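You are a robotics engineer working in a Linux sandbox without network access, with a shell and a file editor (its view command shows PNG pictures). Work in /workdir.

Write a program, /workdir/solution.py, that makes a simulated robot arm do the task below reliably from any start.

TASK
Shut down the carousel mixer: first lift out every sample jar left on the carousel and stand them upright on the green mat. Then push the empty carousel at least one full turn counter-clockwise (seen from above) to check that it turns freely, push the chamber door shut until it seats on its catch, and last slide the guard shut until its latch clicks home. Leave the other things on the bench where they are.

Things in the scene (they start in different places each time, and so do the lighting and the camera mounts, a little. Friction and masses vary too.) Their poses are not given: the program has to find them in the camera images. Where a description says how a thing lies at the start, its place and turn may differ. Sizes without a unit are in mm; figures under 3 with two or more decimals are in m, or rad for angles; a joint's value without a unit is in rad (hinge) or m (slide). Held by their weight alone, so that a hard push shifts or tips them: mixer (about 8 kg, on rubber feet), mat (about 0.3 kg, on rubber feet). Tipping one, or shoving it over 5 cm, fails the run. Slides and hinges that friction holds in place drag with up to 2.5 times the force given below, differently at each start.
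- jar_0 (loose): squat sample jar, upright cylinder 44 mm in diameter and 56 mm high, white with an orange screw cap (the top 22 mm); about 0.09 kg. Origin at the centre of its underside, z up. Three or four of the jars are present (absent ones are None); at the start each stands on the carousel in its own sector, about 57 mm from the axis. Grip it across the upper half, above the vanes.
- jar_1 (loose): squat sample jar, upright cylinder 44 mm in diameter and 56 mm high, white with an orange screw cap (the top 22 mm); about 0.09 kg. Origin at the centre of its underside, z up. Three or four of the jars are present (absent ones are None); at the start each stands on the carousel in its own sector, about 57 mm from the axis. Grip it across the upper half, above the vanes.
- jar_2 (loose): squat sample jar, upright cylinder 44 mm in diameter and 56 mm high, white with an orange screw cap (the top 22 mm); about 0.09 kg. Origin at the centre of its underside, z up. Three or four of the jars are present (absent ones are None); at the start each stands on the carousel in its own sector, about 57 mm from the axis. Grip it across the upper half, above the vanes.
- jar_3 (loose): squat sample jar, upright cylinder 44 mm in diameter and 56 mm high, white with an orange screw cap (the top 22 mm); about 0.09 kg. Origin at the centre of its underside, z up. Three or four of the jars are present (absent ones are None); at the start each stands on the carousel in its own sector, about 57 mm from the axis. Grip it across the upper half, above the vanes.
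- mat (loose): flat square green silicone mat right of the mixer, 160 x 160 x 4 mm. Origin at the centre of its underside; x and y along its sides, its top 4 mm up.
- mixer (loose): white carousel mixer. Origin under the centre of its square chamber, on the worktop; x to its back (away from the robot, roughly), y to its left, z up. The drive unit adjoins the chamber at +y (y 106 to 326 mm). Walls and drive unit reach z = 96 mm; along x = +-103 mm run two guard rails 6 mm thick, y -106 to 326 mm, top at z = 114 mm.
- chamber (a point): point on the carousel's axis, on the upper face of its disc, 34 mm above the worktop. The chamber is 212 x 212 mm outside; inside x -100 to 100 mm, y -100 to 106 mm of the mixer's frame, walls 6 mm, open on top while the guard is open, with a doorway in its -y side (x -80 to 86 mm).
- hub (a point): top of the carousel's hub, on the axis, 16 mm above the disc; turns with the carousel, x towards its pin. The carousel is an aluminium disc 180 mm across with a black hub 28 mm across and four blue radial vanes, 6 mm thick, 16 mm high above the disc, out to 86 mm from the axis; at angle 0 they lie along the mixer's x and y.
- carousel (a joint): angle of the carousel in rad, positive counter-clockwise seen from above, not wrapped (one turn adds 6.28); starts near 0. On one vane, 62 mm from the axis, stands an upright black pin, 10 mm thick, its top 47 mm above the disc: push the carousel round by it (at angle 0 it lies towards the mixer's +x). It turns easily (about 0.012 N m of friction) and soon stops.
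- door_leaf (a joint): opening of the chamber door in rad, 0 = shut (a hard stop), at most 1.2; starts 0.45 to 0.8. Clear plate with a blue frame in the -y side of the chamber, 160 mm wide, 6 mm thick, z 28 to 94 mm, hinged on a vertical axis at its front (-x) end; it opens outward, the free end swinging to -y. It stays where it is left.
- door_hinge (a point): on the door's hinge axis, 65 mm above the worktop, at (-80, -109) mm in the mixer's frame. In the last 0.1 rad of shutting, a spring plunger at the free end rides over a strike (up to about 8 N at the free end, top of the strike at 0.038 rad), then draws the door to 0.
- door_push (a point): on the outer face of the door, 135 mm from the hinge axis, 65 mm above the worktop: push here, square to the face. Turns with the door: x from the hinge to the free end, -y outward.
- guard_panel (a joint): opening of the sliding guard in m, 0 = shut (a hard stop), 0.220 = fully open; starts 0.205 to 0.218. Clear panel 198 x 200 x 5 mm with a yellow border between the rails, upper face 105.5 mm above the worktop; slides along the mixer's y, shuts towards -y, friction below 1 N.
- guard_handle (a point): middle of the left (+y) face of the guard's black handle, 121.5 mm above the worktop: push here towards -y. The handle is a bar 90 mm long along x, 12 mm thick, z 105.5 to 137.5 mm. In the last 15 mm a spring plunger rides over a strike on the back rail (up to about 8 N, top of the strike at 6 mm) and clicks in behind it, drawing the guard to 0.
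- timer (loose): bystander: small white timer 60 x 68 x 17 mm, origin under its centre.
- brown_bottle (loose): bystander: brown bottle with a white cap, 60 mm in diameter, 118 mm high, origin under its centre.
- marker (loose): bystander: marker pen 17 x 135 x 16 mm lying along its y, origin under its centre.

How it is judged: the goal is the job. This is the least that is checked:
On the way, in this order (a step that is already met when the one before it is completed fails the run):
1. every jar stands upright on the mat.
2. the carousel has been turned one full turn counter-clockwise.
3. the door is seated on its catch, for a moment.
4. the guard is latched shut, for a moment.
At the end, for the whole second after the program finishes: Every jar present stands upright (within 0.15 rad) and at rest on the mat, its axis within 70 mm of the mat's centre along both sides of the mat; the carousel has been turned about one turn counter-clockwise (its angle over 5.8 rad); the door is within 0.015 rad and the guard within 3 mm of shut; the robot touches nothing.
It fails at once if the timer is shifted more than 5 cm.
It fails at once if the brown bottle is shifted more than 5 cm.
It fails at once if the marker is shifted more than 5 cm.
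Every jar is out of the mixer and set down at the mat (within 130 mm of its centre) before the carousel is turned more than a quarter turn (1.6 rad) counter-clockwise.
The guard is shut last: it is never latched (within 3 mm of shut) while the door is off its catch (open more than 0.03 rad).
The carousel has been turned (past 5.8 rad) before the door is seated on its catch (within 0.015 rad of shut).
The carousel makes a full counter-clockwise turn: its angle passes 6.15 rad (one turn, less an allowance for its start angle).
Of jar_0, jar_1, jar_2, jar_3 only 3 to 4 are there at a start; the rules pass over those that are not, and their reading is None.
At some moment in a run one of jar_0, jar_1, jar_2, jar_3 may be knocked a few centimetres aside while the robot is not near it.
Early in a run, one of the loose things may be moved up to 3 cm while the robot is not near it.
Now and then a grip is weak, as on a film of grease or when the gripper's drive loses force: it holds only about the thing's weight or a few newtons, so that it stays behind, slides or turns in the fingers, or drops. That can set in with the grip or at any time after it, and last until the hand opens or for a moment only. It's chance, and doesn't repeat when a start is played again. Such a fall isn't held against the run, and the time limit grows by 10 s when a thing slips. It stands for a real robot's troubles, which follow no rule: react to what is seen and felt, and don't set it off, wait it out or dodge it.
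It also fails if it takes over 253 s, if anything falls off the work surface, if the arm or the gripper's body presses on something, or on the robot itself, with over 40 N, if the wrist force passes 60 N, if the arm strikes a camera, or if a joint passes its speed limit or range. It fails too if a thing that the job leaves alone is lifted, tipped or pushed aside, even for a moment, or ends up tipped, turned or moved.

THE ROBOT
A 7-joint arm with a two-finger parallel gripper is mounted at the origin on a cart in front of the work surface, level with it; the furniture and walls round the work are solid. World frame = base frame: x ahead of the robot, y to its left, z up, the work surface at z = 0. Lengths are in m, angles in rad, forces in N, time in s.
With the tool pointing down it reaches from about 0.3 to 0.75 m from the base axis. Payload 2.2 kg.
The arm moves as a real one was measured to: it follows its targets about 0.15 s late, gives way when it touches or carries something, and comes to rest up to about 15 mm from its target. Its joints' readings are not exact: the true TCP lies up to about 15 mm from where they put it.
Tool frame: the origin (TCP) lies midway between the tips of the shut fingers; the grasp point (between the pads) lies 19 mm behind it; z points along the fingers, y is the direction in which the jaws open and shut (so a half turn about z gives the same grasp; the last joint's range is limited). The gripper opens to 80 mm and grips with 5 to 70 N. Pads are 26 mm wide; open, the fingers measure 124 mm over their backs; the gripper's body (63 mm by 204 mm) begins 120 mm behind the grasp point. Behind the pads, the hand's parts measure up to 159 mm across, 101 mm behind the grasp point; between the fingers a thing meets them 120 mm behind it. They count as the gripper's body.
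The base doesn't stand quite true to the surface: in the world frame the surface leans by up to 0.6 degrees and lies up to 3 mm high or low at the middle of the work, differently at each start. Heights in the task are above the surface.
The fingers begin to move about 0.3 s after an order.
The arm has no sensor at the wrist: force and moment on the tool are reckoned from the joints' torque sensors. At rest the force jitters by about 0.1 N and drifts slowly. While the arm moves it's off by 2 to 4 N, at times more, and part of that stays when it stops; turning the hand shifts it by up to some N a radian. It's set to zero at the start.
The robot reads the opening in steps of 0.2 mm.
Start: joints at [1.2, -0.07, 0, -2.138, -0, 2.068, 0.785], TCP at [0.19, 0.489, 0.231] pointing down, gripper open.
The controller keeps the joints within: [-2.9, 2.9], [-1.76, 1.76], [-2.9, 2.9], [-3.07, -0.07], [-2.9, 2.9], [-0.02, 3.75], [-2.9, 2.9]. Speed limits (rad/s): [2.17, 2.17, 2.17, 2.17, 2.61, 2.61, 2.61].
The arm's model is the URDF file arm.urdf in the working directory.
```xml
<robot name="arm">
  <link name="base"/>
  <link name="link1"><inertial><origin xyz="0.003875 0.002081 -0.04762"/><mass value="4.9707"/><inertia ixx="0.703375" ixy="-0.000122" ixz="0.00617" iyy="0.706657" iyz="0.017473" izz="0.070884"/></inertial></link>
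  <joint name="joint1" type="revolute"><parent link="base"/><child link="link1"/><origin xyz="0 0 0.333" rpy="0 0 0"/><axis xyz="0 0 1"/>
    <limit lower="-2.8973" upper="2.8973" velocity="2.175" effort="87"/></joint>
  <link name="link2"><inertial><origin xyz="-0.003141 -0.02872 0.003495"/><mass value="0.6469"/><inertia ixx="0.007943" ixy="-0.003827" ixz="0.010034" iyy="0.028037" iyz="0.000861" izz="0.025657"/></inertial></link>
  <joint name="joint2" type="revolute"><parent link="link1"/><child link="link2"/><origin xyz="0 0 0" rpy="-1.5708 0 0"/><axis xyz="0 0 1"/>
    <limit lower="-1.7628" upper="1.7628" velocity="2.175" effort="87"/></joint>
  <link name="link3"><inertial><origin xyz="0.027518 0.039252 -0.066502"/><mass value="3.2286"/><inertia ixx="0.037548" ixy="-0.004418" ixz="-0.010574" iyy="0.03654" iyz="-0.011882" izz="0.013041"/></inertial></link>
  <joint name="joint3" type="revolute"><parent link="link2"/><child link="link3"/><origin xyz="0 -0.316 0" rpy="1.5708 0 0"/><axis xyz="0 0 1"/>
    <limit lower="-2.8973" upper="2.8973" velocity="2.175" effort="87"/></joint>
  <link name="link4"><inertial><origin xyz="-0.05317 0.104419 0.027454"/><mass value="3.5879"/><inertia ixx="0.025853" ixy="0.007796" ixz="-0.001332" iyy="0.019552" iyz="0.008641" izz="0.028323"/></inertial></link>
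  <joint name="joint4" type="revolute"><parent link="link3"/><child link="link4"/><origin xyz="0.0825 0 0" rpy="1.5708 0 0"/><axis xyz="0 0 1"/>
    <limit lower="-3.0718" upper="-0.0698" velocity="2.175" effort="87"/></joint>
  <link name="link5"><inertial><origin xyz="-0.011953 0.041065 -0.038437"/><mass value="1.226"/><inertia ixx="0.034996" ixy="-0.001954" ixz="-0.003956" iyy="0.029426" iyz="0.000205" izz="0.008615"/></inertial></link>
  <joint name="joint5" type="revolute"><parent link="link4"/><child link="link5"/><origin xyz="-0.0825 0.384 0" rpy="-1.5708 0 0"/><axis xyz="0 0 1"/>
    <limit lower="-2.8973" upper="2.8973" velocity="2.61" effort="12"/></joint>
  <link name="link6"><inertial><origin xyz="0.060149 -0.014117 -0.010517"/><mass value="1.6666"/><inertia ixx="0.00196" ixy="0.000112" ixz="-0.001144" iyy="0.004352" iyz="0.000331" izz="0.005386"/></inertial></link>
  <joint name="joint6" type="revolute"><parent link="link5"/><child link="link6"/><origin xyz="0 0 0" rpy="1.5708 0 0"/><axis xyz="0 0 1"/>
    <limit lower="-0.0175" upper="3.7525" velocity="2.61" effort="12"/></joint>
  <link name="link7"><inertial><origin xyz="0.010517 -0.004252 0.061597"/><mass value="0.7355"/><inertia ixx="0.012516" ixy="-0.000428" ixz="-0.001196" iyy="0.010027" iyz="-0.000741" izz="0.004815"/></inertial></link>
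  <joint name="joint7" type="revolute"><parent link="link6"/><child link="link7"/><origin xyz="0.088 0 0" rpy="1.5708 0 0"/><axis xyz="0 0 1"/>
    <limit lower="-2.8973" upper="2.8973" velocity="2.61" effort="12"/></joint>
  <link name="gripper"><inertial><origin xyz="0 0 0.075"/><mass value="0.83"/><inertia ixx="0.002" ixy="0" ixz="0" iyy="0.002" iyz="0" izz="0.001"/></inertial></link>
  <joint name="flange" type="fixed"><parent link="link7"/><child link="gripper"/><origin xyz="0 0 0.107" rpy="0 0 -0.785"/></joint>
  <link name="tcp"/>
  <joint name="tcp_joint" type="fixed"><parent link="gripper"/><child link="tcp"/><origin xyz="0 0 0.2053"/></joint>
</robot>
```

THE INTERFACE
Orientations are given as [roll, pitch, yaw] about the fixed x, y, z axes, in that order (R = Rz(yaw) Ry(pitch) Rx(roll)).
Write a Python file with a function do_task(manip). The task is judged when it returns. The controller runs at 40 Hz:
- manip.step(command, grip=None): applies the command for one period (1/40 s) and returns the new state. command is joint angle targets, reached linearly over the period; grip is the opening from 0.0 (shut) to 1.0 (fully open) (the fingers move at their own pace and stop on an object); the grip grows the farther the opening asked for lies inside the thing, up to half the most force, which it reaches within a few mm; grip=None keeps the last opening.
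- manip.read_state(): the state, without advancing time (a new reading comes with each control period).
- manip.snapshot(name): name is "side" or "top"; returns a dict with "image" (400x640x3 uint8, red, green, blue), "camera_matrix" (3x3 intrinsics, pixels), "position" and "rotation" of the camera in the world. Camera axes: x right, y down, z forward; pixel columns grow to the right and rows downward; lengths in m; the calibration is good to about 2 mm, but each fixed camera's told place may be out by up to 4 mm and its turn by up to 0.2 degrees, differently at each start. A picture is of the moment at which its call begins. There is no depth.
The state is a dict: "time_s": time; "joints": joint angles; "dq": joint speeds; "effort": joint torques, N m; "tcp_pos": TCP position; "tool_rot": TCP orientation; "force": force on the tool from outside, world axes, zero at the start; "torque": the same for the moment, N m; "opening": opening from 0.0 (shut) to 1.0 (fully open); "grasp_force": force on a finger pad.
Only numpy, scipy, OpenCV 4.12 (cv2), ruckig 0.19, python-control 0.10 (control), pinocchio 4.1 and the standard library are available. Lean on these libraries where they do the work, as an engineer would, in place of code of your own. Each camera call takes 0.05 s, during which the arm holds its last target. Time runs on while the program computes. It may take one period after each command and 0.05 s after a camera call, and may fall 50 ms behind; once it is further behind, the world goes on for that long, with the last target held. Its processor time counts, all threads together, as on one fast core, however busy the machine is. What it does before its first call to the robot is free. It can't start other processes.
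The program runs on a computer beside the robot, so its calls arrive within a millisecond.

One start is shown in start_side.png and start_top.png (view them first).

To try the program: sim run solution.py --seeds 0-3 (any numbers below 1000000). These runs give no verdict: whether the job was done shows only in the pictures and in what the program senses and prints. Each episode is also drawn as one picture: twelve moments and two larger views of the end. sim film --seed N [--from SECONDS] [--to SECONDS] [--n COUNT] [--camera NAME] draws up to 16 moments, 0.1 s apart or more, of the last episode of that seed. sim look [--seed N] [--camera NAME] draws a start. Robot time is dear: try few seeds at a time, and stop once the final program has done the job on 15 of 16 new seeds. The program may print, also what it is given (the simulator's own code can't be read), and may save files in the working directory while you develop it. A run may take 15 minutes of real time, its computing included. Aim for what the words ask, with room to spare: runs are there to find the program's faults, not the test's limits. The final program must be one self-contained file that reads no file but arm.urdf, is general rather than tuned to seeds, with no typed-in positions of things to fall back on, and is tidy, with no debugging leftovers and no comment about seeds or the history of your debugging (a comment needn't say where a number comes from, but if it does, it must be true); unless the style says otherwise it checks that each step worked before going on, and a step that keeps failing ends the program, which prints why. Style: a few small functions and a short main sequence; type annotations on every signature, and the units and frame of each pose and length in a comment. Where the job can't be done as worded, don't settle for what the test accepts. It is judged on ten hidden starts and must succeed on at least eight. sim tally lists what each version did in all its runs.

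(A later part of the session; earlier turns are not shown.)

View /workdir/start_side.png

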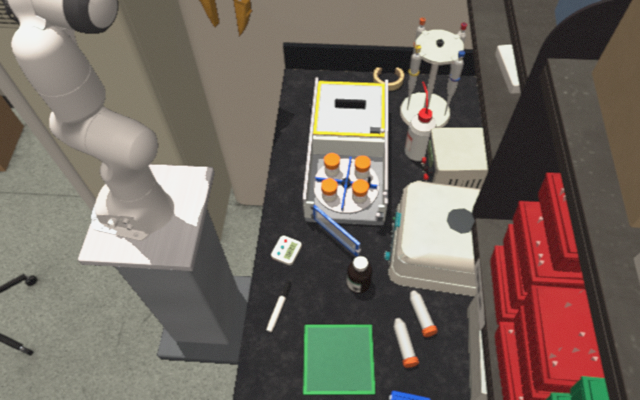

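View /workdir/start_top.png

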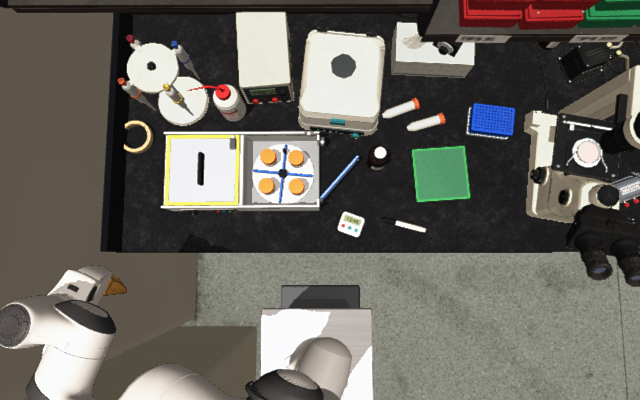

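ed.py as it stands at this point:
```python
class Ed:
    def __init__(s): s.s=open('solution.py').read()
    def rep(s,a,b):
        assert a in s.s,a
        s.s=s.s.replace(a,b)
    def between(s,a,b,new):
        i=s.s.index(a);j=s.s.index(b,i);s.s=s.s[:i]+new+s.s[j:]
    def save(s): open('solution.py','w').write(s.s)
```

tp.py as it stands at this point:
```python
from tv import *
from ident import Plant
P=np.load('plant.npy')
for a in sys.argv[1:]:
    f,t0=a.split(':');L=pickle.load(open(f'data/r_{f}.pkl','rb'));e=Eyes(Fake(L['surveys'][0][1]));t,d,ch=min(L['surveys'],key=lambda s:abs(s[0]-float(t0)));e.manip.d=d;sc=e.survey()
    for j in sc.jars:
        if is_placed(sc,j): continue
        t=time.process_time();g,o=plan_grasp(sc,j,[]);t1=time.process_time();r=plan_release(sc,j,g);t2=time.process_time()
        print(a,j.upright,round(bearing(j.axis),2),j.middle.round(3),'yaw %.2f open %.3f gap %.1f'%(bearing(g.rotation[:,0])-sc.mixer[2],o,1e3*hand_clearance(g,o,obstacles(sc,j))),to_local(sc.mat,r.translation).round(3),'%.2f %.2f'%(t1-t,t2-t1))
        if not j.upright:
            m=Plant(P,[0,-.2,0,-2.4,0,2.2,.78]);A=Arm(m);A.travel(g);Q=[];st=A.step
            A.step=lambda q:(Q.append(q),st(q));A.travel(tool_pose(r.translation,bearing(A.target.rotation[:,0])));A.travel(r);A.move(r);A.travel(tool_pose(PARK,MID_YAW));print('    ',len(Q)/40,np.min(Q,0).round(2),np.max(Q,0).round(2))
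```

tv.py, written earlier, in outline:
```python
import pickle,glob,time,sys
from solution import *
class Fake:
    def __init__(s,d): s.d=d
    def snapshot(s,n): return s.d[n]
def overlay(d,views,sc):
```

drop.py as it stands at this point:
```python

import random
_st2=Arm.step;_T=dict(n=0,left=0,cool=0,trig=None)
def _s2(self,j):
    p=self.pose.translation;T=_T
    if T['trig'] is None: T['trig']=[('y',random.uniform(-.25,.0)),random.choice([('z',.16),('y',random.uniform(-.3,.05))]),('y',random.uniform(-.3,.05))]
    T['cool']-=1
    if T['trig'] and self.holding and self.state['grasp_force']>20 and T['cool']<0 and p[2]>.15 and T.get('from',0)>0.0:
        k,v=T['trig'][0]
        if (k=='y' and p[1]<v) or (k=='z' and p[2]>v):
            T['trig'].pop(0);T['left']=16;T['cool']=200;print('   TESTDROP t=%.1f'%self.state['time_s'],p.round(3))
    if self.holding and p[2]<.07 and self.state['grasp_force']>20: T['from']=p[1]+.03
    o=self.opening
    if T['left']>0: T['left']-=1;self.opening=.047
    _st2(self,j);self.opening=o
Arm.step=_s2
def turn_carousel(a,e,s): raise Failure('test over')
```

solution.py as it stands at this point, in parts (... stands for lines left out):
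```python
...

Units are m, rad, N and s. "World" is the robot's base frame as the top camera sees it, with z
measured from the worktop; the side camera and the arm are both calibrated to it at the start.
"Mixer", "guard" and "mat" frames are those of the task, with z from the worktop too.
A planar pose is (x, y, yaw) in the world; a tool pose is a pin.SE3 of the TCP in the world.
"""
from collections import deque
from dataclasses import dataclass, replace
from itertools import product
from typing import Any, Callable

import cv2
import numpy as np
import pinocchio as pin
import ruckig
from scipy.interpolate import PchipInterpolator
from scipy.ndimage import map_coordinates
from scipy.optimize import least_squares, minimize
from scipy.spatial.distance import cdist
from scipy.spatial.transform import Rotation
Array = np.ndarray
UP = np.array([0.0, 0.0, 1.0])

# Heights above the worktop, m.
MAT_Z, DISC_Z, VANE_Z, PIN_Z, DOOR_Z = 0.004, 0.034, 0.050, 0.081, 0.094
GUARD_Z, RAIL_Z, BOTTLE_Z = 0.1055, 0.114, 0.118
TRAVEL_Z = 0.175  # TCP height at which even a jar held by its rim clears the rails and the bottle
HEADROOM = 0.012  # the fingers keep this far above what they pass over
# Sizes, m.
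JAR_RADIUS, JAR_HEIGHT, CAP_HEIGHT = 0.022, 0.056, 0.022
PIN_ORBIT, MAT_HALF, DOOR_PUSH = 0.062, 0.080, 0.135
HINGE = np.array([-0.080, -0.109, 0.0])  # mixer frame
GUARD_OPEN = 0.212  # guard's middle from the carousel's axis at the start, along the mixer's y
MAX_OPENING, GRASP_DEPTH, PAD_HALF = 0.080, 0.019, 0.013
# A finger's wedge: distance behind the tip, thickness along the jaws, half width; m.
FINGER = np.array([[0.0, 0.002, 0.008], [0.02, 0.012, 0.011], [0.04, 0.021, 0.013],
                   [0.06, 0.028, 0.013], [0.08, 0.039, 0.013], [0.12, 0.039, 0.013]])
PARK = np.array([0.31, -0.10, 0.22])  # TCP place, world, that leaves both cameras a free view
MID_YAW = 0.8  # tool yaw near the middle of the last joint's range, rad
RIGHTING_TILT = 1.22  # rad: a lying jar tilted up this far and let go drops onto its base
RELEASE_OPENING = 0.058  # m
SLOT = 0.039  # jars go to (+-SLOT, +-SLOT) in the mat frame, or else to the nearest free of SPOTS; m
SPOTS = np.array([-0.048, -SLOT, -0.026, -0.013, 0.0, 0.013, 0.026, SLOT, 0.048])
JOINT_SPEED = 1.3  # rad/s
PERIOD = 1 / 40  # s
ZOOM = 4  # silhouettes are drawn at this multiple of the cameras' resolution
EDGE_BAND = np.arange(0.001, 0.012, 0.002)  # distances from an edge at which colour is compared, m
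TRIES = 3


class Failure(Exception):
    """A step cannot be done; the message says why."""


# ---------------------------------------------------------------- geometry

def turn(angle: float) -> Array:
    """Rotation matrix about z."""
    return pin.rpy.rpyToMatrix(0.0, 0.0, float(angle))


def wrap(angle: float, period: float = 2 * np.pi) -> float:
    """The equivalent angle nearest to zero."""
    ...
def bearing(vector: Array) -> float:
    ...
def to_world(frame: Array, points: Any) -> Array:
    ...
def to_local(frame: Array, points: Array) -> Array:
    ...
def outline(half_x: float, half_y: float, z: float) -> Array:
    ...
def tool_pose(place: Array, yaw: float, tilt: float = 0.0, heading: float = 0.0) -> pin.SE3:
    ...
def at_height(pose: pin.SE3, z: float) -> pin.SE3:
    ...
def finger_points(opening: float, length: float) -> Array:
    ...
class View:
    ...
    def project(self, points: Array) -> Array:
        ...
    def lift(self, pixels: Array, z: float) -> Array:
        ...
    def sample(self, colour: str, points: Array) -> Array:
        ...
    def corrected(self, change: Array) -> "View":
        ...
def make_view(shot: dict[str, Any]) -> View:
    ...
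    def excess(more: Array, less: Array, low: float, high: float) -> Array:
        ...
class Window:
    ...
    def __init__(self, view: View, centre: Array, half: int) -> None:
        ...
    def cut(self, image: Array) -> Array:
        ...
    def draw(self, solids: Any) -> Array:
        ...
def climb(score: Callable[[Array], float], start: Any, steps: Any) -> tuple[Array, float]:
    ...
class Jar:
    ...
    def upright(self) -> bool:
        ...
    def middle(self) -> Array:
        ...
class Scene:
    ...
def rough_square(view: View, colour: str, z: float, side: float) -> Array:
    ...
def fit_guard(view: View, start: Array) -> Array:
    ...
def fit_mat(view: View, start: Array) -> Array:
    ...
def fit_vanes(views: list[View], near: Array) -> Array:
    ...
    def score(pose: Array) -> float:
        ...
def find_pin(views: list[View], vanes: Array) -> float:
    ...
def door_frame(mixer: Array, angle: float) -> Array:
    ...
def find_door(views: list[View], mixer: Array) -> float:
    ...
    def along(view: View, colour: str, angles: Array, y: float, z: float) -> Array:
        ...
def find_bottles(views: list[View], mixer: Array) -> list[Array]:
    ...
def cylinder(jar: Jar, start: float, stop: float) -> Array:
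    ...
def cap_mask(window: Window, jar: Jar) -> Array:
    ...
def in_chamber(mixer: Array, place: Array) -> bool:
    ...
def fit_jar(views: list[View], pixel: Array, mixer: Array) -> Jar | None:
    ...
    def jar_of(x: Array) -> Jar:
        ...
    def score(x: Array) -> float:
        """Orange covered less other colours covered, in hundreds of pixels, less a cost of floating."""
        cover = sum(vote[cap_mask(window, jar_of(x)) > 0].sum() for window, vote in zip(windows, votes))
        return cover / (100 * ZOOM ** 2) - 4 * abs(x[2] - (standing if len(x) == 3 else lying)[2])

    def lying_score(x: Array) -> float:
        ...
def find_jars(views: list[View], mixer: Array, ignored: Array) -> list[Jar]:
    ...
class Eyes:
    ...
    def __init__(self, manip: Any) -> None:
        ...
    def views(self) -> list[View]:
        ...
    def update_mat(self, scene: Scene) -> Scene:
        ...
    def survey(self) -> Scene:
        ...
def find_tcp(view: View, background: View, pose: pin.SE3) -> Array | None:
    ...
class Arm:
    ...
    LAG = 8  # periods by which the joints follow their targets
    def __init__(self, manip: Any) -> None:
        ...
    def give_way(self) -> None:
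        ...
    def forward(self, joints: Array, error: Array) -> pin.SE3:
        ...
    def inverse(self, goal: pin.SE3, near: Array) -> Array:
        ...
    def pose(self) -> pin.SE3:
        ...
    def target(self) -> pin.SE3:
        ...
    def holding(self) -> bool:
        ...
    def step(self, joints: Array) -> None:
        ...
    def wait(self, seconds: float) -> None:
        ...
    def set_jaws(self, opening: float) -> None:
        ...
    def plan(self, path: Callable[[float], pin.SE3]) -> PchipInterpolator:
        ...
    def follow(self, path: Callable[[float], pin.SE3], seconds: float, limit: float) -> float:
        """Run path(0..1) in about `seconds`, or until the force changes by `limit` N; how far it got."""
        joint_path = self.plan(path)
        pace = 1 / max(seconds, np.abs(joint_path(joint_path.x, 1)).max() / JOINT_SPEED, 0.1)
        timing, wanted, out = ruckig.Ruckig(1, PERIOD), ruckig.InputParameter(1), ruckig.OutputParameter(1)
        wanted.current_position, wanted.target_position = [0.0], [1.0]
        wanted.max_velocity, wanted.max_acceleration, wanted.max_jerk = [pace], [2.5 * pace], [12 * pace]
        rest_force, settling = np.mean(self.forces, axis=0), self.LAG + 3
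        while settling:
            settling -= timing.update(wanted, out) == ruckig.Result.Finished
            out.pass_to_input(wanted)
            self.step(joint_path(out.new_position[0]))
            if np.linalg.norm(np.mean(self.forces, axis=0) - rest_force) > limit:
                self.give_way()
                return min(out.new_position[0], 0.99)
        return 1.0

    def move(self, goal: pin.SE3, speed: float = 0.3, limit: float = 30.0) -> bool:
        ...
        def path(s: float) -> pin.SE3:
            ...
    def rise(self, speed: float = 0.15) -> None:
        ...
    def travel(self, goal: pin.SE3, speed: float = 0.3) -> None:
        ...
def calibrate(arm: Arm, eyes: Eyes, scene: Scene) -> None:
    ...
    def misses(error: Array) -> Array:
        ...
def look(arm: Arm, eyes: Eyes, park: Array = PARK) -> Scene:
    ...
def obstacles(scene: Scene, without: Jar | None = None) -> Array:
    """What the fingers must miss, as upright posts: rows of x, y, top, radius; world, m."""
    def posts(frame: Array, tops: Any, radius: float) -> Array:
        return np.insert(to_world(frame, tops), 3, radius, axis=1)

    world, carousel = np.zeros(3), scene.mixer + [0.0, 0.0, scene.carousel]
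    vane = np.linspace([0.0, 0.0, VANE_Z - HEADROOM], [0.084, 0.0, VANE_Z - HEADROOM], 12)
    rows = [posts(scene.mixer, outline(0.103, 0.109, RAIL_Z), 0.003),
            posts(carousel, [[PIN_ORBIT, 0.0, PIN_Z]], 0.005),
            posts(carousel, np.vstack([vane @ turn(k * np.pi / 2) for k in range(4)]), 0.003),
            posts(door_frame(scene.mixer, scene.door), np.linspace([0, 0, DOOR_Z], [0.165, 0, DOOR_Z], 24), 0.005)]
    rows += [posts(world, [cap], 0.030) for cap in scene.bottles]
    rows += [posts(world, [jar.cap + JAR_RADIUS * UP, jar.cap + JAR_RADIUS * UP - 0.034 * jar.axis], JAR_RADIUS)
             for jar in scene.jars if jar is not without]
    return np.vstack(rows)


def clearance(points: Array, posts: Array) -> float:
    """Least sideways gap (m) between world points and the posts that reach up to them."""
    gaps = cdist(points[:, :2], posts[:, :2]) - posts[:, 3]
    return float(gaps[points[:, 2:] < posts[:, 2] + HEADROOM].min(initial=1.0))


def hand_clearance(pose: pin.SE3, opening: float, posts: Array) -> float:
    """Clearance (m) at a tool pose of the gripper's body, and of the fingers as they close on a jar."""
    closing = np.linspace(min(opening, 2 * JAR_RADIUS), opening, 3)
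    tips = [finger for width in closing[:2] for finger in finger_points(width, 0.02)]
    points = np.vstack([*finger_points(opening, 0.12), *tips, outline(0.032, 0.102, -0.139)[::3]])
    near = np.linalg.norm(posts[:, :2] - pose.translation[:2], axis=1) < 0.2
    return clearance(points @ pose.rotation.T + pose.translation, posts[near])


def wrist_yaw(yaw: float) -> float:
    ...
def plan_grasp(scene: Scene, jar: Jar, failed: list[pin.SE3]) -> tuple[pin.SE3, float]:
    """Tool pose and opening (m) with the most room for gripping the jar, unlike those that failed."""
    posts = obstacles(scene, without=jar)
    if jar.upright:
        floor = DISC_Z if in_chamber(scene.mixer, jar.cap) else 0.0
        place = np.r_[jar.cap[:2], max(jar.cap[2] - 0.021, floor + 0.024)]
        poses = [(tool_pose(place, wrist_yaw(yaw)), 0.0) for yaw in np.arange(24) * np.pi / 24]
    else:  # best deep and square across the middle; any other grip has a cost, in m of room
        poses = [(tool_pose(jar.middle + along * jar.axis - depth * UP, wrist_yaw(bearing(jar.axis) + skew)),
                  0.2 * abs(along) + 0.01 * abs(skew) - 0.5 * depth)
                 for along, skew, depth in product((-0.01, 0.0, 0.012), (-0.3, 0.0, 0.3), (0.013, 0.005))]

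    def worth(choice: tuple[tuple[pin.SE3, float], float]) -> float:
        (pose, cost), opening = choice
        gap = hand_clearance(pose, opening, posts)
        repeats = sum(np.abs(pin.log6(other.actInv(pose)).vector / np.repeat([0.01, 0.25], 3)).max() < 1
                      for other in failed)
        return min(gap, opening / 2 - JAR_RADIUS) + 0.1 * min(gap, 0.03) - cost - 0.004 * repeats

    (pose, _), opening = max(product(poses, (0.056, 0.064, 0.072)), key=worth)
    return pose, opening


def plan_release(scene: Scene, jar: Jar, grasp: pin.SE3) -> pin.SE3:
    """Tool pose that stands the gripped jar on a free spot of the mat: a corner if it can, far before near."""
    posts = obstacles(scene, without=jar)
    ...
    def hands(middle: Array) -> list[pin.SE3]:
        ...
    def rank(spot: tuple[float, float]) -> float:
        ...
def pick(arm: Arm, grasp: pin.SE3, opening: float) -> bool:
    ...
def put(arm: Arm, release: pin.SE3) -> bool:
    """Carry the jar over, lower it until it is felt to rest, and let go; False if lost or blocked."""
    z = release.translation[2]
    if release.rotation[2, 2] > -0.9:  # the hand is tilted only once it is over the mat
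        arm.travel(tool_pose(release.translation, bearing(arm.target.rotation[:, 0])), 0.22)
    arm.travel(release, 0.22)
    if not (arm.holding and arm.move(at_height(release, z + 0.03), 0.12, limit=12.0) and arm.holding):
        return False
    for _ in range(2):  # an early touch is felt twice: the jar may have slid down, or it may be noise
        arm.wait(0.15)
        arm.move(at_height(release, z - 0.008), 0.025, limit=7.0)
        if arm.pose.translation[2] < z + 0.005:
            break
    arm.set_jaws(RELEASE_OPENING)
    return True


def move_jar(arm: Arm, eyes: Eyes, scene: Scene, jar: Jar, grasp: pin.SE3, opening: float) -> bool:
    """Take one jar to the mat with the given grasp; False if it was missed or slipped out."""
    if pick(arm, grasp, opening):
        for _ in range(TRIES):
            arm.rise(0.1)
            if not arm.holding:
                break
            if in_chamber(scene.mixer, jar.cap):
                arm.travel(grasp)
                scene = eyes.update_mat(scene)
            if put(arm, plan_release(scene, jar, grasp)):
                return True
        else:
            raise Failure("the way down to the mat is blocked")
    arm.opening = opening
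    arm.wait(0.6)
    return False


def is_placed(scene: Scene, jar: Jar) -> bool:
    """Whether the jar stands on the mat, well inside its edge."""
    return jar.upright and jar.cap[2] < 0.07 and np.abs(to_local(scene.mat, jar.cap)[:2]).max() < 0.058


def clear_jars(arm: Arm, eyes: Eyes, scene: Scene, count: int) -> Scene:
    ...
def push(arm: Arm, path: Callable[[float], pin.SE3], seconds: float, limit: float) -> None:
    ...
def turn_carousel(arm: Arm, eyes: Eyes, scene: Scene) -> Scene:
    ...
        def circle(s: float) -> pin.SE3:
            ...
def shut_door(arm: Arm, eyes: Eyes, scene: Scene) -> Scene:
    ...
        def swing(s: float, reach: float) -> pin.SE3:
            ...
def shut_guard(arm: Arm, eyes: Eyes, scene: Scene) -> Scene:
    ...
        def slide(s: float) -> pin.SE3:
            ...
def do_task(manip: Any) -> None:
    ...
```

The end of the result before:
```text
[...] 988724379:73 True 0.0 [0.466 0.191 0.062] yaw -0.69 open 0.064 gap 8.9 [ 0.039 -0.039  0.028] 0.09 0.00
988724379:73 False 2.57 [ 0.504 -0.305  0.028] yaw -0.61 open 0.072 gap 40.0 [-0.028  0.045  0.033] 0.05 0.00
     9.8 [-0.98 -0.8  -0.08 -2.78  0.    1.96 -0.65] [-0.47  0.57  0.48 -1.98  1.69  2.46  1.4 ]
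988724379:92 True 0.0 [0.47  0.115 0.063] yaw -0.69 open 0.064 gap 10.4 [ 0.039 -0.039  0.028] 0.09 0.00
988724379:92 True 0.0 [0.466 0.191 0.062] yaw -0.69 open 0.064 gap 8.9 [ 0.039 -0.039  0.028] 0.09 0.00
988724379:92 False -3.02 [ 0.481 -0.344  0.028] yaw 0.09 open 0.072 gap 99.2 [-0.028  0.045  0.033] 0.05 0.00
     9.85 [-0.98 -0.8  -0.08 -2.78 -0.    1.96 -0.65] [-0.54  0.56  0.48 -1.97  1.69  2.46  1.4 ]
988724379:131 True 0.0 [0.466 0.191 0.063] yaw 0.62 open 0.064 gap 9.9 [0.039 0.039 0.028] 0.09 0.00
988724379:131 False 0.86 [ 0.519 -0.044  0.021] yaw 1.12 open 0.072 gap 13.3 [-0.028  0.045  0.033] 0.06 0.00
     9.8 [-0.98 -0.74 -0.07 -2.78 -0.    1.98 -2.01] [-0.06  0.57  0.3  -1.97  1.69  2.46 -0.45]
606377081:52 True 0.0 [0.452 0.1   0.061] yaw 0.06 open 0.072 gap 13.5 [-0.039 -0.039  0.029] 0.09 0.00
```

```bash
cd /workdir; python - <<'E'
from ed import Ed
e=Ed()
e.rep('''        cover = sum(vote[cap_mask(window, jar_of(x)) > 0].sum() for window, vote in zip(windows, votes))
''','''        top, side = (vote[cap_mask(window, jar_of(x)) > 0].sum() for window, vote in zip(windows, votes))
        cover = top + max(side, 0.0)  # the side camera's view of it may be blocked
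''')
e.rep('''        poses = [(tool_pose(place, wrist_yaw(yaw)), 0.0) for yaw in np.arange(24) * np.pi / 24]
    else:  # best deep and square across the middle; any other grip has a cost, in m of room
''','''        poses = [(tool_pose(place + aside * turn(yaw)[:, 0], wrist_yaw(yaw)), 0.6 * abs(aside))
                 for yaw, aside in product(np.arange(24) * np.pi / 24, (-0.004, 0.0, 0.004))]
    else:
''')
e.rep('''unlike those that failed."""
''','''unlike those that failed.

    A grip that is off centre, askew or shallow has a cost, counted in m of room.
    """
''')
e.save()
s=open('drop.py').read().replace("T['trig']=[('y',random.uniform(-.25,.0)),random.choice([('z',.16),('y',random.uniform(-.3,.05))]),('y',random.uniform(-.3,.05))]","T['trig']=[('z',random.uniform(.09,.17)),('y',random.uniform(-.25,.0))]").replace("p[2]>.15 and","p[2]>.085 and").replace("T['cool']=200","T['cool']=800");open('drop.py','w').write(s)
E
python tp.py 911358411:26 917560212:115 988724379:131;python mkdev.py drop.py; cp dev.py dev_d.py; time sim run dev_d.py --seeds 5-8 | grep -v 'lim 7'
```

```text
911358411:26 True 0.0 [0.51  0.179 0.062] yaw 0.70 open 0.064 gap 12.1 [ 0.039 -0.039  0.028] 0.28 0.00
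911358411:26 True 0.0 [0.504 0.103 0.062] yaw 0.70 open 0.064 gap 9.5 [ 0.039 -0.039  0.028] 0.29 0.00
911358411:26 True 0.0 [0.585 0.101 0.061] yaw 0.70 open 0.064 gap 8.8 [ 0.039 -0.039  0.029] 0.29 0.00
911358411:26 False -1.63 [ 0.607 -0.079  0.024] yaw 1.86 open 0.064 gap 7.3 [-0.024  0.047  0.044] 0.06 0.00
     10.975 [-0.85 -0.78 -0.04 -2.75 -0.    1.97 -1.45] [-0.15  0.54  0.45 -1.89  1.69  2.46  1.41]
917560212:115 True 0.0 [0.436 0.159 0.062] yaw -0.06 open 0.064 gap 8.8 [-0.036  0.042  0.028] 0.30 0.00
988724379:131 True 0.0 [0.466 0.191 0.063] yaw 0.62 open 0.064 gap 9.9 [0.039 0.039 0.028] 0.28 0.00
988724379:131 False 0.86 [ 0.519 -0.044  0.021] yaw 1.12 open 0.072 gap 13.3 [-0.028  0.045  0.033] 0.06 0.00
     9.8 [-0.98 -0.74 -0.07 -2.78 -0.    1.98 -2.01] [-0.06  0.57  0.3  -1.97  1.69  2.46 -0.45]
seed 5: ran (88.22 s, 1.77 s of it while the program computed)
  peaks (forces smoothed over 0.04 s; joint_speed as a share of its limit): {'wrist_N': 9.06, 'joint_speed': 0.52}
  printed:
    t=0.5 mix[0.517, 0.081, -0.065] g=209.1 d=0.600 c=-0.09 C[38,40,79] C[-44,-40,77] C[36,-39,78]
     cal [[-3.2, -1.4, -6.0], [-3.2, 3.8, -6.1], [0.7, 7.2, -5.9]] res [[0.0, -0.5], [-0.5, -0.1], [-0.1, 0.3], [0.4, -0.2], [0.0, 0.4], [0.2, 0.3]]
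    t=11.0 mix[0.517, 0.081, -0.065] g=209.1 d=0.600 c=-0.09 C[38,39,79] C[-44,-40,77] C[36,-39,78]
       TESTDROP t=19.1 [0.557 0.117 0.164]
       GRIP t=17.1..19.4 F 35..35 open 41.1..41.1
    a jar was missed or slipped; looking again
    t=26.5 mix[0.517, 0.081, -0.065] g=209.1 d=0.600 c=-0.09 C[43,68,78] C[36,-39,76] C[-44,-40,77]
       TESTDROP t=39.7 [ 0.55  -0.451  0.12 ]
       GRIP t=32.6..40.0 F 35..35 open 41.1..41.1
    a jar was missed or slipped; looking again
    t=46.1 mix[0.517, 0.08, -0.066] g=209.2 d=0.598 c=-0.09 M[37,-31,45] C[-44,-39,77] C[36,-39,77]
    t=66.2 mix[0.517, 0.081, -0.065] g=209.1 d=0.600 c=-0.09 M[50,8,46] C[-44,-40,77] M[37,-31,45]
    t=86.8 mix[0.517, 0.08, -0.066] g=209.2 d=0.598 c=-0.09 M[50,8,46] M[-40,-34,44] M[37,-30,46]
    stopped: test over
    data/r_1421801565.pkl
seed 6: ran (35.43 s, 1.1 s of it while the program computed)
  peaks (forces smoothed over 0.04 s; joint_speed as a share of its limit): {'wrist_N': 40.87, 'joint_speed': 0.51}
  printed:
    t=0.5 mix[0.546, 0.141, -0.045] g=214.0 d=0.678 c=0.10 C[-38,36,80] C[-41,-40,78] C[44,36,79] C[41,-38,79]
     cal [[-2.2, -1.5, -6.3], [-0.7, 0.2, -6.1], [1.7, 3.0, -6.3]] res [[0.4, -0.3], [-0.4, -0.5], [-0.4, -0.4], [-0.1, 0.0], [-0.1, 0.3], [-0.0, 0.4]]
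    t=10.6 mix[0.546, 0.141, -0.044] g=214.0 d=0.678 c=0.10 C[-38,37,79] C[-41,-39,78] C[44,36,78] C[41,-38,79]
       TESTDROP t=19.3 [0.588 0.177 0.159]
       GRIP t=17.4..19.6 F 35..35 open 41.1..41.1
    a jar was missed or slipped; looking again
    t=26.2 mix[0.546, 0.141, -0.044] g=214.0 d=0.680 c=0.10 C[-41,-40,79] C[-38,36,80] C[41,-39,78] CLYING1.6[79,97,44]
       stop t=34.1 lim 30 short [4.6, 0.9, -140.5]
    stopped: the hand is caught on something
    data/r_1351413878.pkl
seed 7: ran (108.1 s, 1.82 s of it while the program computed)
  peaks (forces smoothed over 0.04 s; joint_speed as a share of its limit): {'wrist_N': 20.37, 'joint_speed': 0.53}
  printed:
    t=0.4 mix[0.512, 0.127, -0.073] g=205.3 d=0.780 c=-0.04 C[38,38,80] C[-37,-44,79] C[35,-45,79] C[-41,44,79]
     cal [[-3.2, -0.6, -5.4], [-0.8, 2.1, -5.6], [3.7, 6.8, -5.4]] res [[0.0, 0.0], None, [-0.2, -0.4], [-0.3, -0.2], [0.0, 0.0], [-0.1, 0.3]]
    t=10.6 mix[0.512, 0.127, -0.073] g=205.3 d=0.780 c=-0.04 C[38,38,80] C[35,-45,79] C[-41,44,80] C[-37,-44,79]
       TESTDROP t=18.8 [0.553 0.162 0.162]
       GRIP t=16.8..19.1 F 35..35 open 41.3..41.3
    a jar was missed or slipped; looking again
    t=25.8 mix[0.512, 0.127, -0.073] g=205.3 d=0.780 c=-0.04 C[57,31,80] C[-37,-43,78] C[36,-45,79] C[-41,44,80]
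       TESTDROP t=39.4 [ 0.577 -0.383  0.092]
       GRIP t=32.3..42.5 F 0..35 open 0.4..47.1
    t=47.0 mix[0.512, 0.127, -0.073] g=205.1 d=0.780 c=-0.03 M[37,-19,49] C[-36,-44,78] C[36,-44,79] C[-79,26,80]
       GRIP t=53.0..62.2 F 7..35 open 40.1..42.4
    t=66.5 mix[0.512, 0.127, -0.073] g=205.2 d=0.782 c=-0.03 M[36,-19,49] M[36,43,50] C[-36,-44,78] C[-79,26,80]
    t=86.5 mix[0.512, 0.127, -0.073] g=205.0 d=0.782 c=-0.03 M[-42,-37,48] M[36,-19,49] M[36,44,51] C[-79,27,79]
    t=106.7 mix[0.512, 0.127, -0.072] g=205.1 d=0.780 c=-0.03 M[-39,44,50] M[-42,-37,48] M[36,-18,49] M[36,44,51]
    stopped: test over
    data/r_1469570565.pkl
seed 8: ran (122.99 s, 2.47 s of it while the program computed)
  peaks (forces smoothed over 0.04 s; joint_speed as a share of its limit): {'wrist_N': 12.62, 'joint_speed': 0.55}
  printed:
    t=0.4 mix[0.508, 0.154, 0.037] g=210.1 d=0.598 c=0.07 C[38,37,79] C[-41,38,80] C[38,-45,79] C[-40,-38,79]
     cal [[-3.6, -2.3, -4.6], [-3.5, 1.5, -4.7], [-0.2, 5.5, -4.8]] res [[0.1, -0.4], [-0.3, -0.2], [-0.4, 0.4], [0.1, -0.1], None, [0.1, 0.4]]
    t=10.9 mix[0.508, 0.154, 0.037] g=210.1 d=0.598 c=0.07 C[38,37,79] C[38,-45,79] C[-41,38,80] C[-40,-38,79]
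       TESTDROP t=18.8 [0.548 0.111 0.142]
       GRIP t=17.0..19.1 F 35..35 open 41.1..41.1
    a jar was missed or slipped; looking again
    t=25.8 mix[0.508, 0.155, 0.037] g=210.0 d=0.598 c=0.15 C[78,-20,79] C[-38,-39,80] C[-43,36,79] C[37,39,79]
    t=46.6 mix[0.508, 0.155, 0.037] g=209.8 d=0.600 c=0.09 M[36,-34,49] C[-40,-37,80] C[39,36,80] C[-40,38,80]
       TESTDROP t=57.8 [ 0.563 -0.109  0.175]
       GRIP t=53.5..58.1 F 35..35 open 41.1..41.1
    a jar was missed or slipped; looking again
    t=62.0 mix[0.508, 0.155, 0.037] g=210.0 d=0.598 c=0.09 M[-11,140,48] M[36,-34,49] C[-40,-37,80] C[-41,38,80]
    t=80.8 mix[0.508, 0.155, 0.036] g=210.0 d=0.598 c=0.09 M[36,-34,49] M[36,43,49] C[-40,-37,80] C[-41,38,80]
       GRIP t=87.4..97.2 F 35..35 open 40.3..41.1
    t=101.6 mix[0.508, 0.155, 0.037] g=209.9 d=0.596 c=0.09 M[36,43,49] M[-40,-35,50] M[35,-34,49] C[-41,38,80]
    t=121.5 mix[0.508, 0.155, 0.036] g=210.0 d=0.596 c=0.09 M[-40,43,50] M[36,43,49] M[35,-34,49] M[-40,-35,49]
    stopped: test over
    data/r_1483302944.pkl
seed 5 drawn, picture: /workdir/pics/film_28_5.png
seed 6 drawn, picture: /workdir/pics/film_28_6.png
seed 7 drawn, picture: /workdir/pics/film_28_7.png
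seed 8 drawn, picture: /workdir/pics/film_28_8.png
4 run

real	3m40.879s
user	0m0.044s
sys	0m0.008s
```

```bash
cd /workdir; python - <<'E'
from tv import *
L=pickle.load(open('data/r_1351413878.pkl','rb'));t,d,ch=L['surveys'][-1]
cv2.imwrite('a.png',np.hstack([cv2.resize(d['top']['image'][120:220,220:330,::-1],None,fx=7,fy=7,interpolation=cv2.INTER_CUBIC),cv2.resize(d['side']['image'][100:200,290:410,::-1],None,fx=7,fy=7,interpolation=cv2.INTER_CUBIC)]))
for s in L['steps'][::6]:
    if 30<s[0]['time_s']: print(round(s[0]['time_s'],1),(to_local(np.array([.546,.141,-.044]),s[2])*1e3).round(),s[0]['tool_rot'].round(2),round(s[0]['opening']*80,1),round(s[0]['grasp_force'],1),s[0]['force'].round())
E
```

View /workdir/a.png

```text
30.1 [82. 80. 89.] [3.13 0.   1.59] 56.0 0.9 [-1.  2.  3.]
30.2 [82. 80. 89.] [3.13 0.   1.59] 56.0 1.3 [-0.  1.  4.]
30.4 [81. 80. 88.] [ 3.13 -0.    1.59] 56.0 1.7 [ 1. -1.  5.]
30.5 [81. 80. 87.] [3.13 0.   1.59] 56.0 2.1 [1. 1. 6.]
30.7 [81. 80. 86.] [3.13 0.   1.59] 56.0 2.5 [ 3. -0.  6.]
30.8 [81. 80. 82.] [3.13 0.   1.59] 56.0 2.8 [4. 1. 7.]
31.0 [81. 80. 75.] [3.13 0.   1.59] 56.0 3.0 [3. 1. 8.]
31.1 [81. 80. 68.] [3.13 0.   1.59] 56.0 3.2 [2. 1. 7.]
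31.3 [81. 80. 61.] [3.13 0.   1.59] 56.0 3.4 [ 4. -1.  9.]
31.4 [81. 80. 54.] [3.13 0.   1.59] 56.0 3.6 [ 4. -0.  7.]
31.6 [81. 80. 46.] [3.13 0.   1.59] 56.0 3.7 [ 3. -1.  8.]
31.7 [80. 80. 39.] [3.13 0.   1.59] 56.0 3.8 [ 4. -0.  8.]
31.9 [80. 80. 34.] [3.13 0.   1.59] 56.0 4.1 [4. 0. 8.]
32.0 [80. 80. 33.] [3.13 0.   1.59] 56.0 4.9 [ 3.  0. 10.]
32.2 [80. 80. 33.] [3.13 0.   1.59] 56.0 5.0 [ 3.  0. 11.]
32.3 [80. 80. 33.] [3.13 0.   1.59] 56.0 5.7 [ 3. -0. 13.]
32.5 [80. 80. 33.] [3.13 0.   1.59] 56.0 6.3 [ 3.  0. 14.]
32.6 [82. 80. 32.] [ 3.12 -0.    1.59] 52.1 8.9 [ 7. -0. 13.]
32.8 [84. 80. 32.] [ 3.12 -0.    1.59] 47.9 35.0 [ 8. -2. 18.]
32.9 [84. 80. 32.] [ 3.12 -0.    1.59] 47.9 35.0 [ 9. -2. 18.]
33.1 [84. 80. 32.] [ 3.12 -0.    1.59] 47.9 35.0 [12. -2. 17.]
33.2 [84. 80. 32.] [ 3.12 -0.    1.59] 47.9 35.0 [12. -3. 17.]
33.4 [84. 80. 32.] [ 3.12 -0.    1.59] 47.9 35.0 [12. -3. 17.]
33.5 [84. 81. 32.] [ 3.12 -0.    1.59] 47.9 35.1 [12. -4. 18.]
33.7 [84. 81. 32.] [ 3.12 -0.    1.59] 47.9 35.1 [12. -5. 16.]
33.8 [84. 81. 32.] [ 3.12 -0.    1.59] 47.9 35.1 [13. -5. 11.]
34.0 [84. 81. 33.] [ 3.12 -0.    1.59] 47.9 35.9 [16. -4. -0.]
34.1 [84. 81. 35.] [ 3.12 -0.    1.59] 47.7 35.5 [ 19.  -5. -21.]
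```

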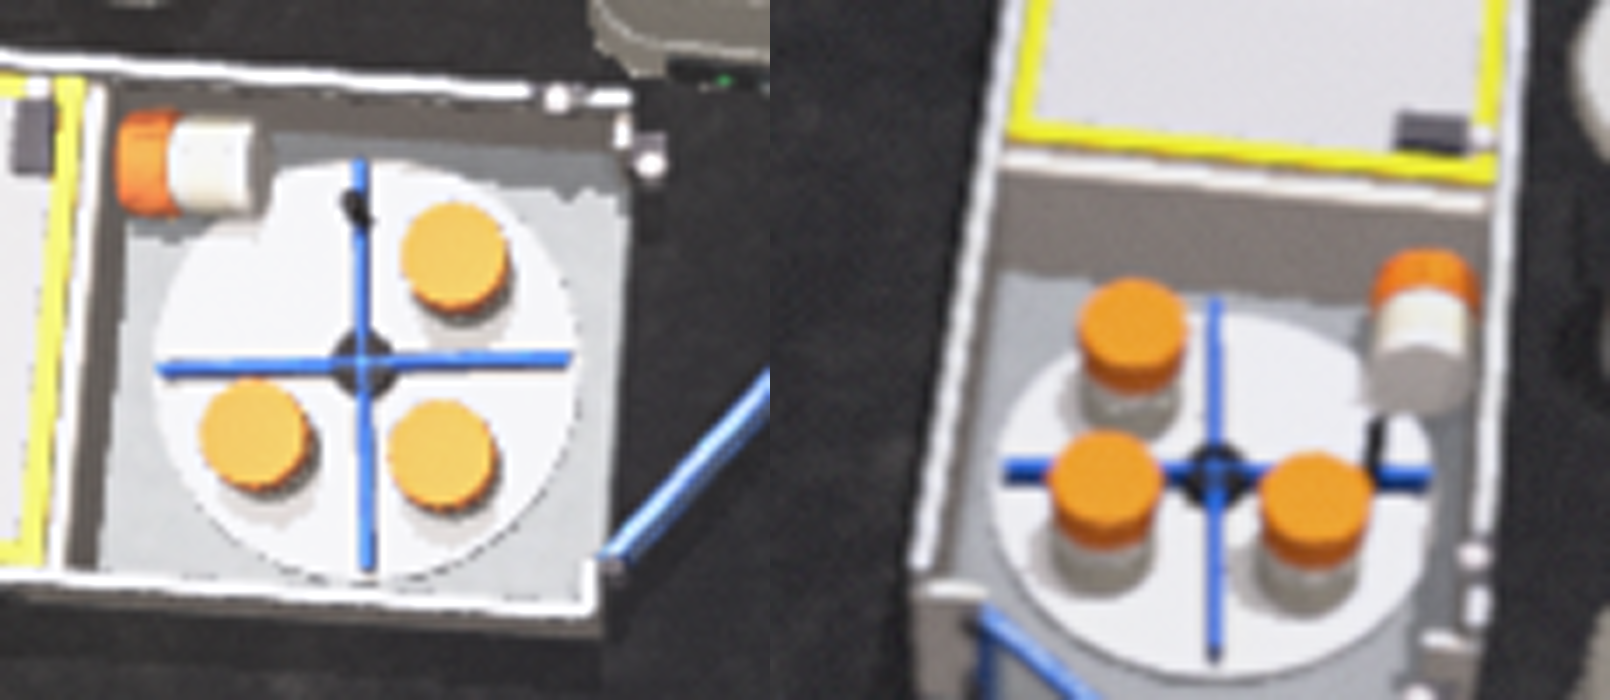

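```bash
cd /workdir; python - <<'E'
from ed import Ed
e=Ed()
e.rep('''class Failure(Exception):
    """A step cannot be done; the message says why."""
''','''class Failure(Exception):
    """A step cannot be done; the message says why."""


class Slipped(Exception):
    """The jar has left the fingers."""
''')
e.rep("HEADROOM = 0.012","HEADROOM = 0.004")
e.between('    def posts(frame','def clearance','''    def row(frame: Array, start: Any, stop: Any, radius: float) -> Array:
        tops = np.linspace(start, stop, 2 + int(np.linalg.norm(np.subtract(stop, start)) / 0.005))
        return np.insert(to_world(frame, tops), 3, radius, axis=1)

    world, carousel = np.zeros(3), scene.mixer + [0.0, 0.0, scene.carousel]
    rows = [row(scene.mixer, start, stop, 0.003) for start, stop in WALLS]
    rows += [row(carousel + [0, 0, yaw], [-0.084, 0, VANE_Z], [0.084, 0, VANE_Z], 0.003) for yaw in (0, np.pi / 2)]
    rows += [row(carousel, [PIN_ORBIT, 0, PIN_Z], [PIN_ORBIT, 0, PIN_Z], 0.005),
             row(door_frame(scene.mixer, scene.door), [0, 0, DOOR_Z], [0.165, 0, DOOR_Z], 0.005)]
    rows += [row(world, cap, cap, 0.030) for cap in scene.bottles]
    rows += [row(world, jar.cap + JAR_RADIUS * UP, jar.cap + JAR_RADIUS * UP - 0.034 * jar.axis, JAR_RADIUS)
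             for jar in scene.jars if jar is not without]
    return np.vstack(rows)


''')
e.rep("GUARD_OPEN = ",'''# Top edges round the chamber, end to end, mixer frame: rails, the open guard, the doorway's posts.
WALLS = [([-0.103, -0.106, RAIL_Z], [-0.103, 0.12, RAIL_Z]), ([0.103, -0.106, RAIL_Z], [0.103, 0.12, RAIL_Z]),
         ([-0.1, 0.108, GUARD_Z], [0.1, 0.108, GUARD_Z]),
         ([-0.1, -0.103, DOOR_Z], [-0.08, -0.103, DOOR_Z]), ([0.086, -0.103, DOOR_Z], [0.1, -0.103, DOOR_Z])]
GUARD_OPEN = ''')
e.rep('''        poses = [(tool_pose(place + aside * turn(yaw)[:, 0], wrist_yaw(yaw)), 0.6 * abs(aside))
                 for yaw, aside in product(np.arange(24) * np.pi / 24, (-0.004, 0.0, 0.004))]
''','''        poses = [(tool_pose(place + turn(yaw) @ [aside, 0.0, up], wrist_yaw(yaw)), 0.6 * abs(aside) + 0.6 * up)
                 for yaw, aside, up in product(np.arange(24) * np.pi / 24, (-0.004, 0.0, 0.004), (0.0, 0.012))]
''')
e.rep('''product(poses, (0.056, 0.064, 0.072)), key=worth)
''','''product(poses, (0.053, 0.062, 0.072)), key=worth)
    if hand_clearance(pose, opening, posts) < -0.001:
        raise Failure(f"there is no room for the fingers round the jar at {jar.middle.round(3)}")
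''')
e.rep("posts[:, :2] - pose.translation[:2], axis=1) < 0.2","posts[:, :2] - pose.translation[:2], axis=1) < 0.2")
e.rep('''        rest_force, settling = np.mean(self.forces, axis=0), self.LAG + 3
''','''        rest_force, settling, loaded = np.mean(self.forces, axis=0), self.LAG + 3, self.holding
''')
e.rep('''            if np.linalg.norm(np.mean(self.forces''','''            if loaded and not self.holding:
                self.wait(0.3)
                raise Slipped
            if np.linalg.norm(np.mean(self.forces''')
e.rep('''let go; False if lost or blocked."""''','''let go; False if the way is blocked."""''')
e.rep("    if not (arm.holding and arm.move(at_height(release, z + 0.03), 0.12, limit=12.0) and arm.holding):","    if not arm.move(at_height(release, z + 0.03), 0.12, limit=12.0):")
e.between('def move_jar','def is_placed','''def deliver(arm: Arm, eyes: Eyes, scene: Scene, jar: Jar, grasp: pin.SE3) -> None:
    """Lift the gripped jar and stand it on the mat, which is looked at again if the arm does not hide it."""
    for _ in range(TRIES):
        arm.rise(0.1)
        if in_chamber(scene.mixer, jar.cap):
            arm.travel(grasp)
            scene = eyes.update_mat(scene)
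        if put(arm, plan_release(scene, jar, grasp)):
            return
    raise Failure("the way down to the mat is blocked")


def move_jar(arm: Arm, eyes: Eyes, scene: Scene, jar: Jar, grasp: pin.SE3, opening: float) -> bool:
    """Take one jar to the mat with the given grasp; False if it was missed or slipped out."""
    if pick(arm, grasp, opening):
        with suppress(Slipped):
            deliver(arm, eyes, scene, jar, grasp)
            return True
    arm.set_jaws(opening)
    return False


''')
e.rep("from dataclasses","from contextlib import suppress\nfrom dataclasses")
e.save()
E
cat > cov.py <<'E'
from solution import *
import time
for y in np.arange(.08,-.081,-.01):
    r=''
    for x in np.arange(-.078,.079,.013):
        if min(abs(x),abs(y))<.024 or np.hypot(x,y)>.096: r+='       .';continue
        j=Jar(np.array([.52+x,.1+y,.079]),UP);sc=Scene(np.array([.52,.1,0]),np.array([.52,-.35,0]),.21,.6,0,[],[j]+[Jar(np.array([.52+a,.1+b,.079]),UP) for a in(-.04,.04) for b in(-.04,.04) if not(a*x>0 and b*y>0)])
        t=time.time()
        try: g,o=plan_grasp(sc,j,[]);r+='%4.0f/%d%s'%(1e3*hand_clearance(g,o,obstacles(sc,j)),o*1e3,'^' if g.translation[2]>.06 else ' ')
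        except Failure: r+='       X'
    print('%3.0f'%(y*1e3),r)
print(time.time()-t)
E
python cov.py
```

```text
 80        .       .       X   8/53    7/62        .       .       .   7/62    8/53        X       .       .
 70        .       X  -1/53    8/53    8/62        .       .       .   8/62    8/53   -1/53        X       .
 60        .       X   4/53    5/62    9/72        .       .       .   9/72    5/62    4/53        X       .
 50    5/53    5/53    6/53    8/62   12/62        .       .       .  12/62    8/62    6/53    5/53    5/53 
 40    9/62    9/62   10/62   10/72   13/72        .       .       .  13/72   10/72    8/62    2/53    3/53 
 30    8/62    8/62    8/62   13/72   15/72        .       .       .  15/72   13/72    5/53   -1/53    2/53 
 20        .       .       .       .       .       .       .       .       .       .       .       .       .
 10        .       .       .       .       .       .       .       .       .       .       .       .       .
  0        .       .       .       .       .       .       .       .       .       .       .       .       .
-10        .       .       .       .       .       .       .       .       .       .       .       .       .
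-20        .       .       .       .       .       .       .       .       .       .       .       .       .
-30    8/62    8/62    8/62   13/72   15/72        .       .       .  15/72   13/72    5/53   -1/62    5/53 
-40    9/62    9/62   10/62   13/72   18/72        .       .       .  18/72   13/72    8/62    2/53    2/53 
-50    4/53    8/62   12/72   15/72   19/72        .       .       .  18/72   13/72    8/62    8/53    4/53 
-60        .   4/53   14/72   19/72   25/72        .       .       .  21/72   18/72   14/62   12/62        .
-70        .   3/53    8/62   15/72   26/72        .       .       .  29/72   24/72   18/72   15/72        .
-80        .       .   6/53   13/72   21/72        .       .       .  26/72   30/72   23/72        .       .
0.6135718822479248
```

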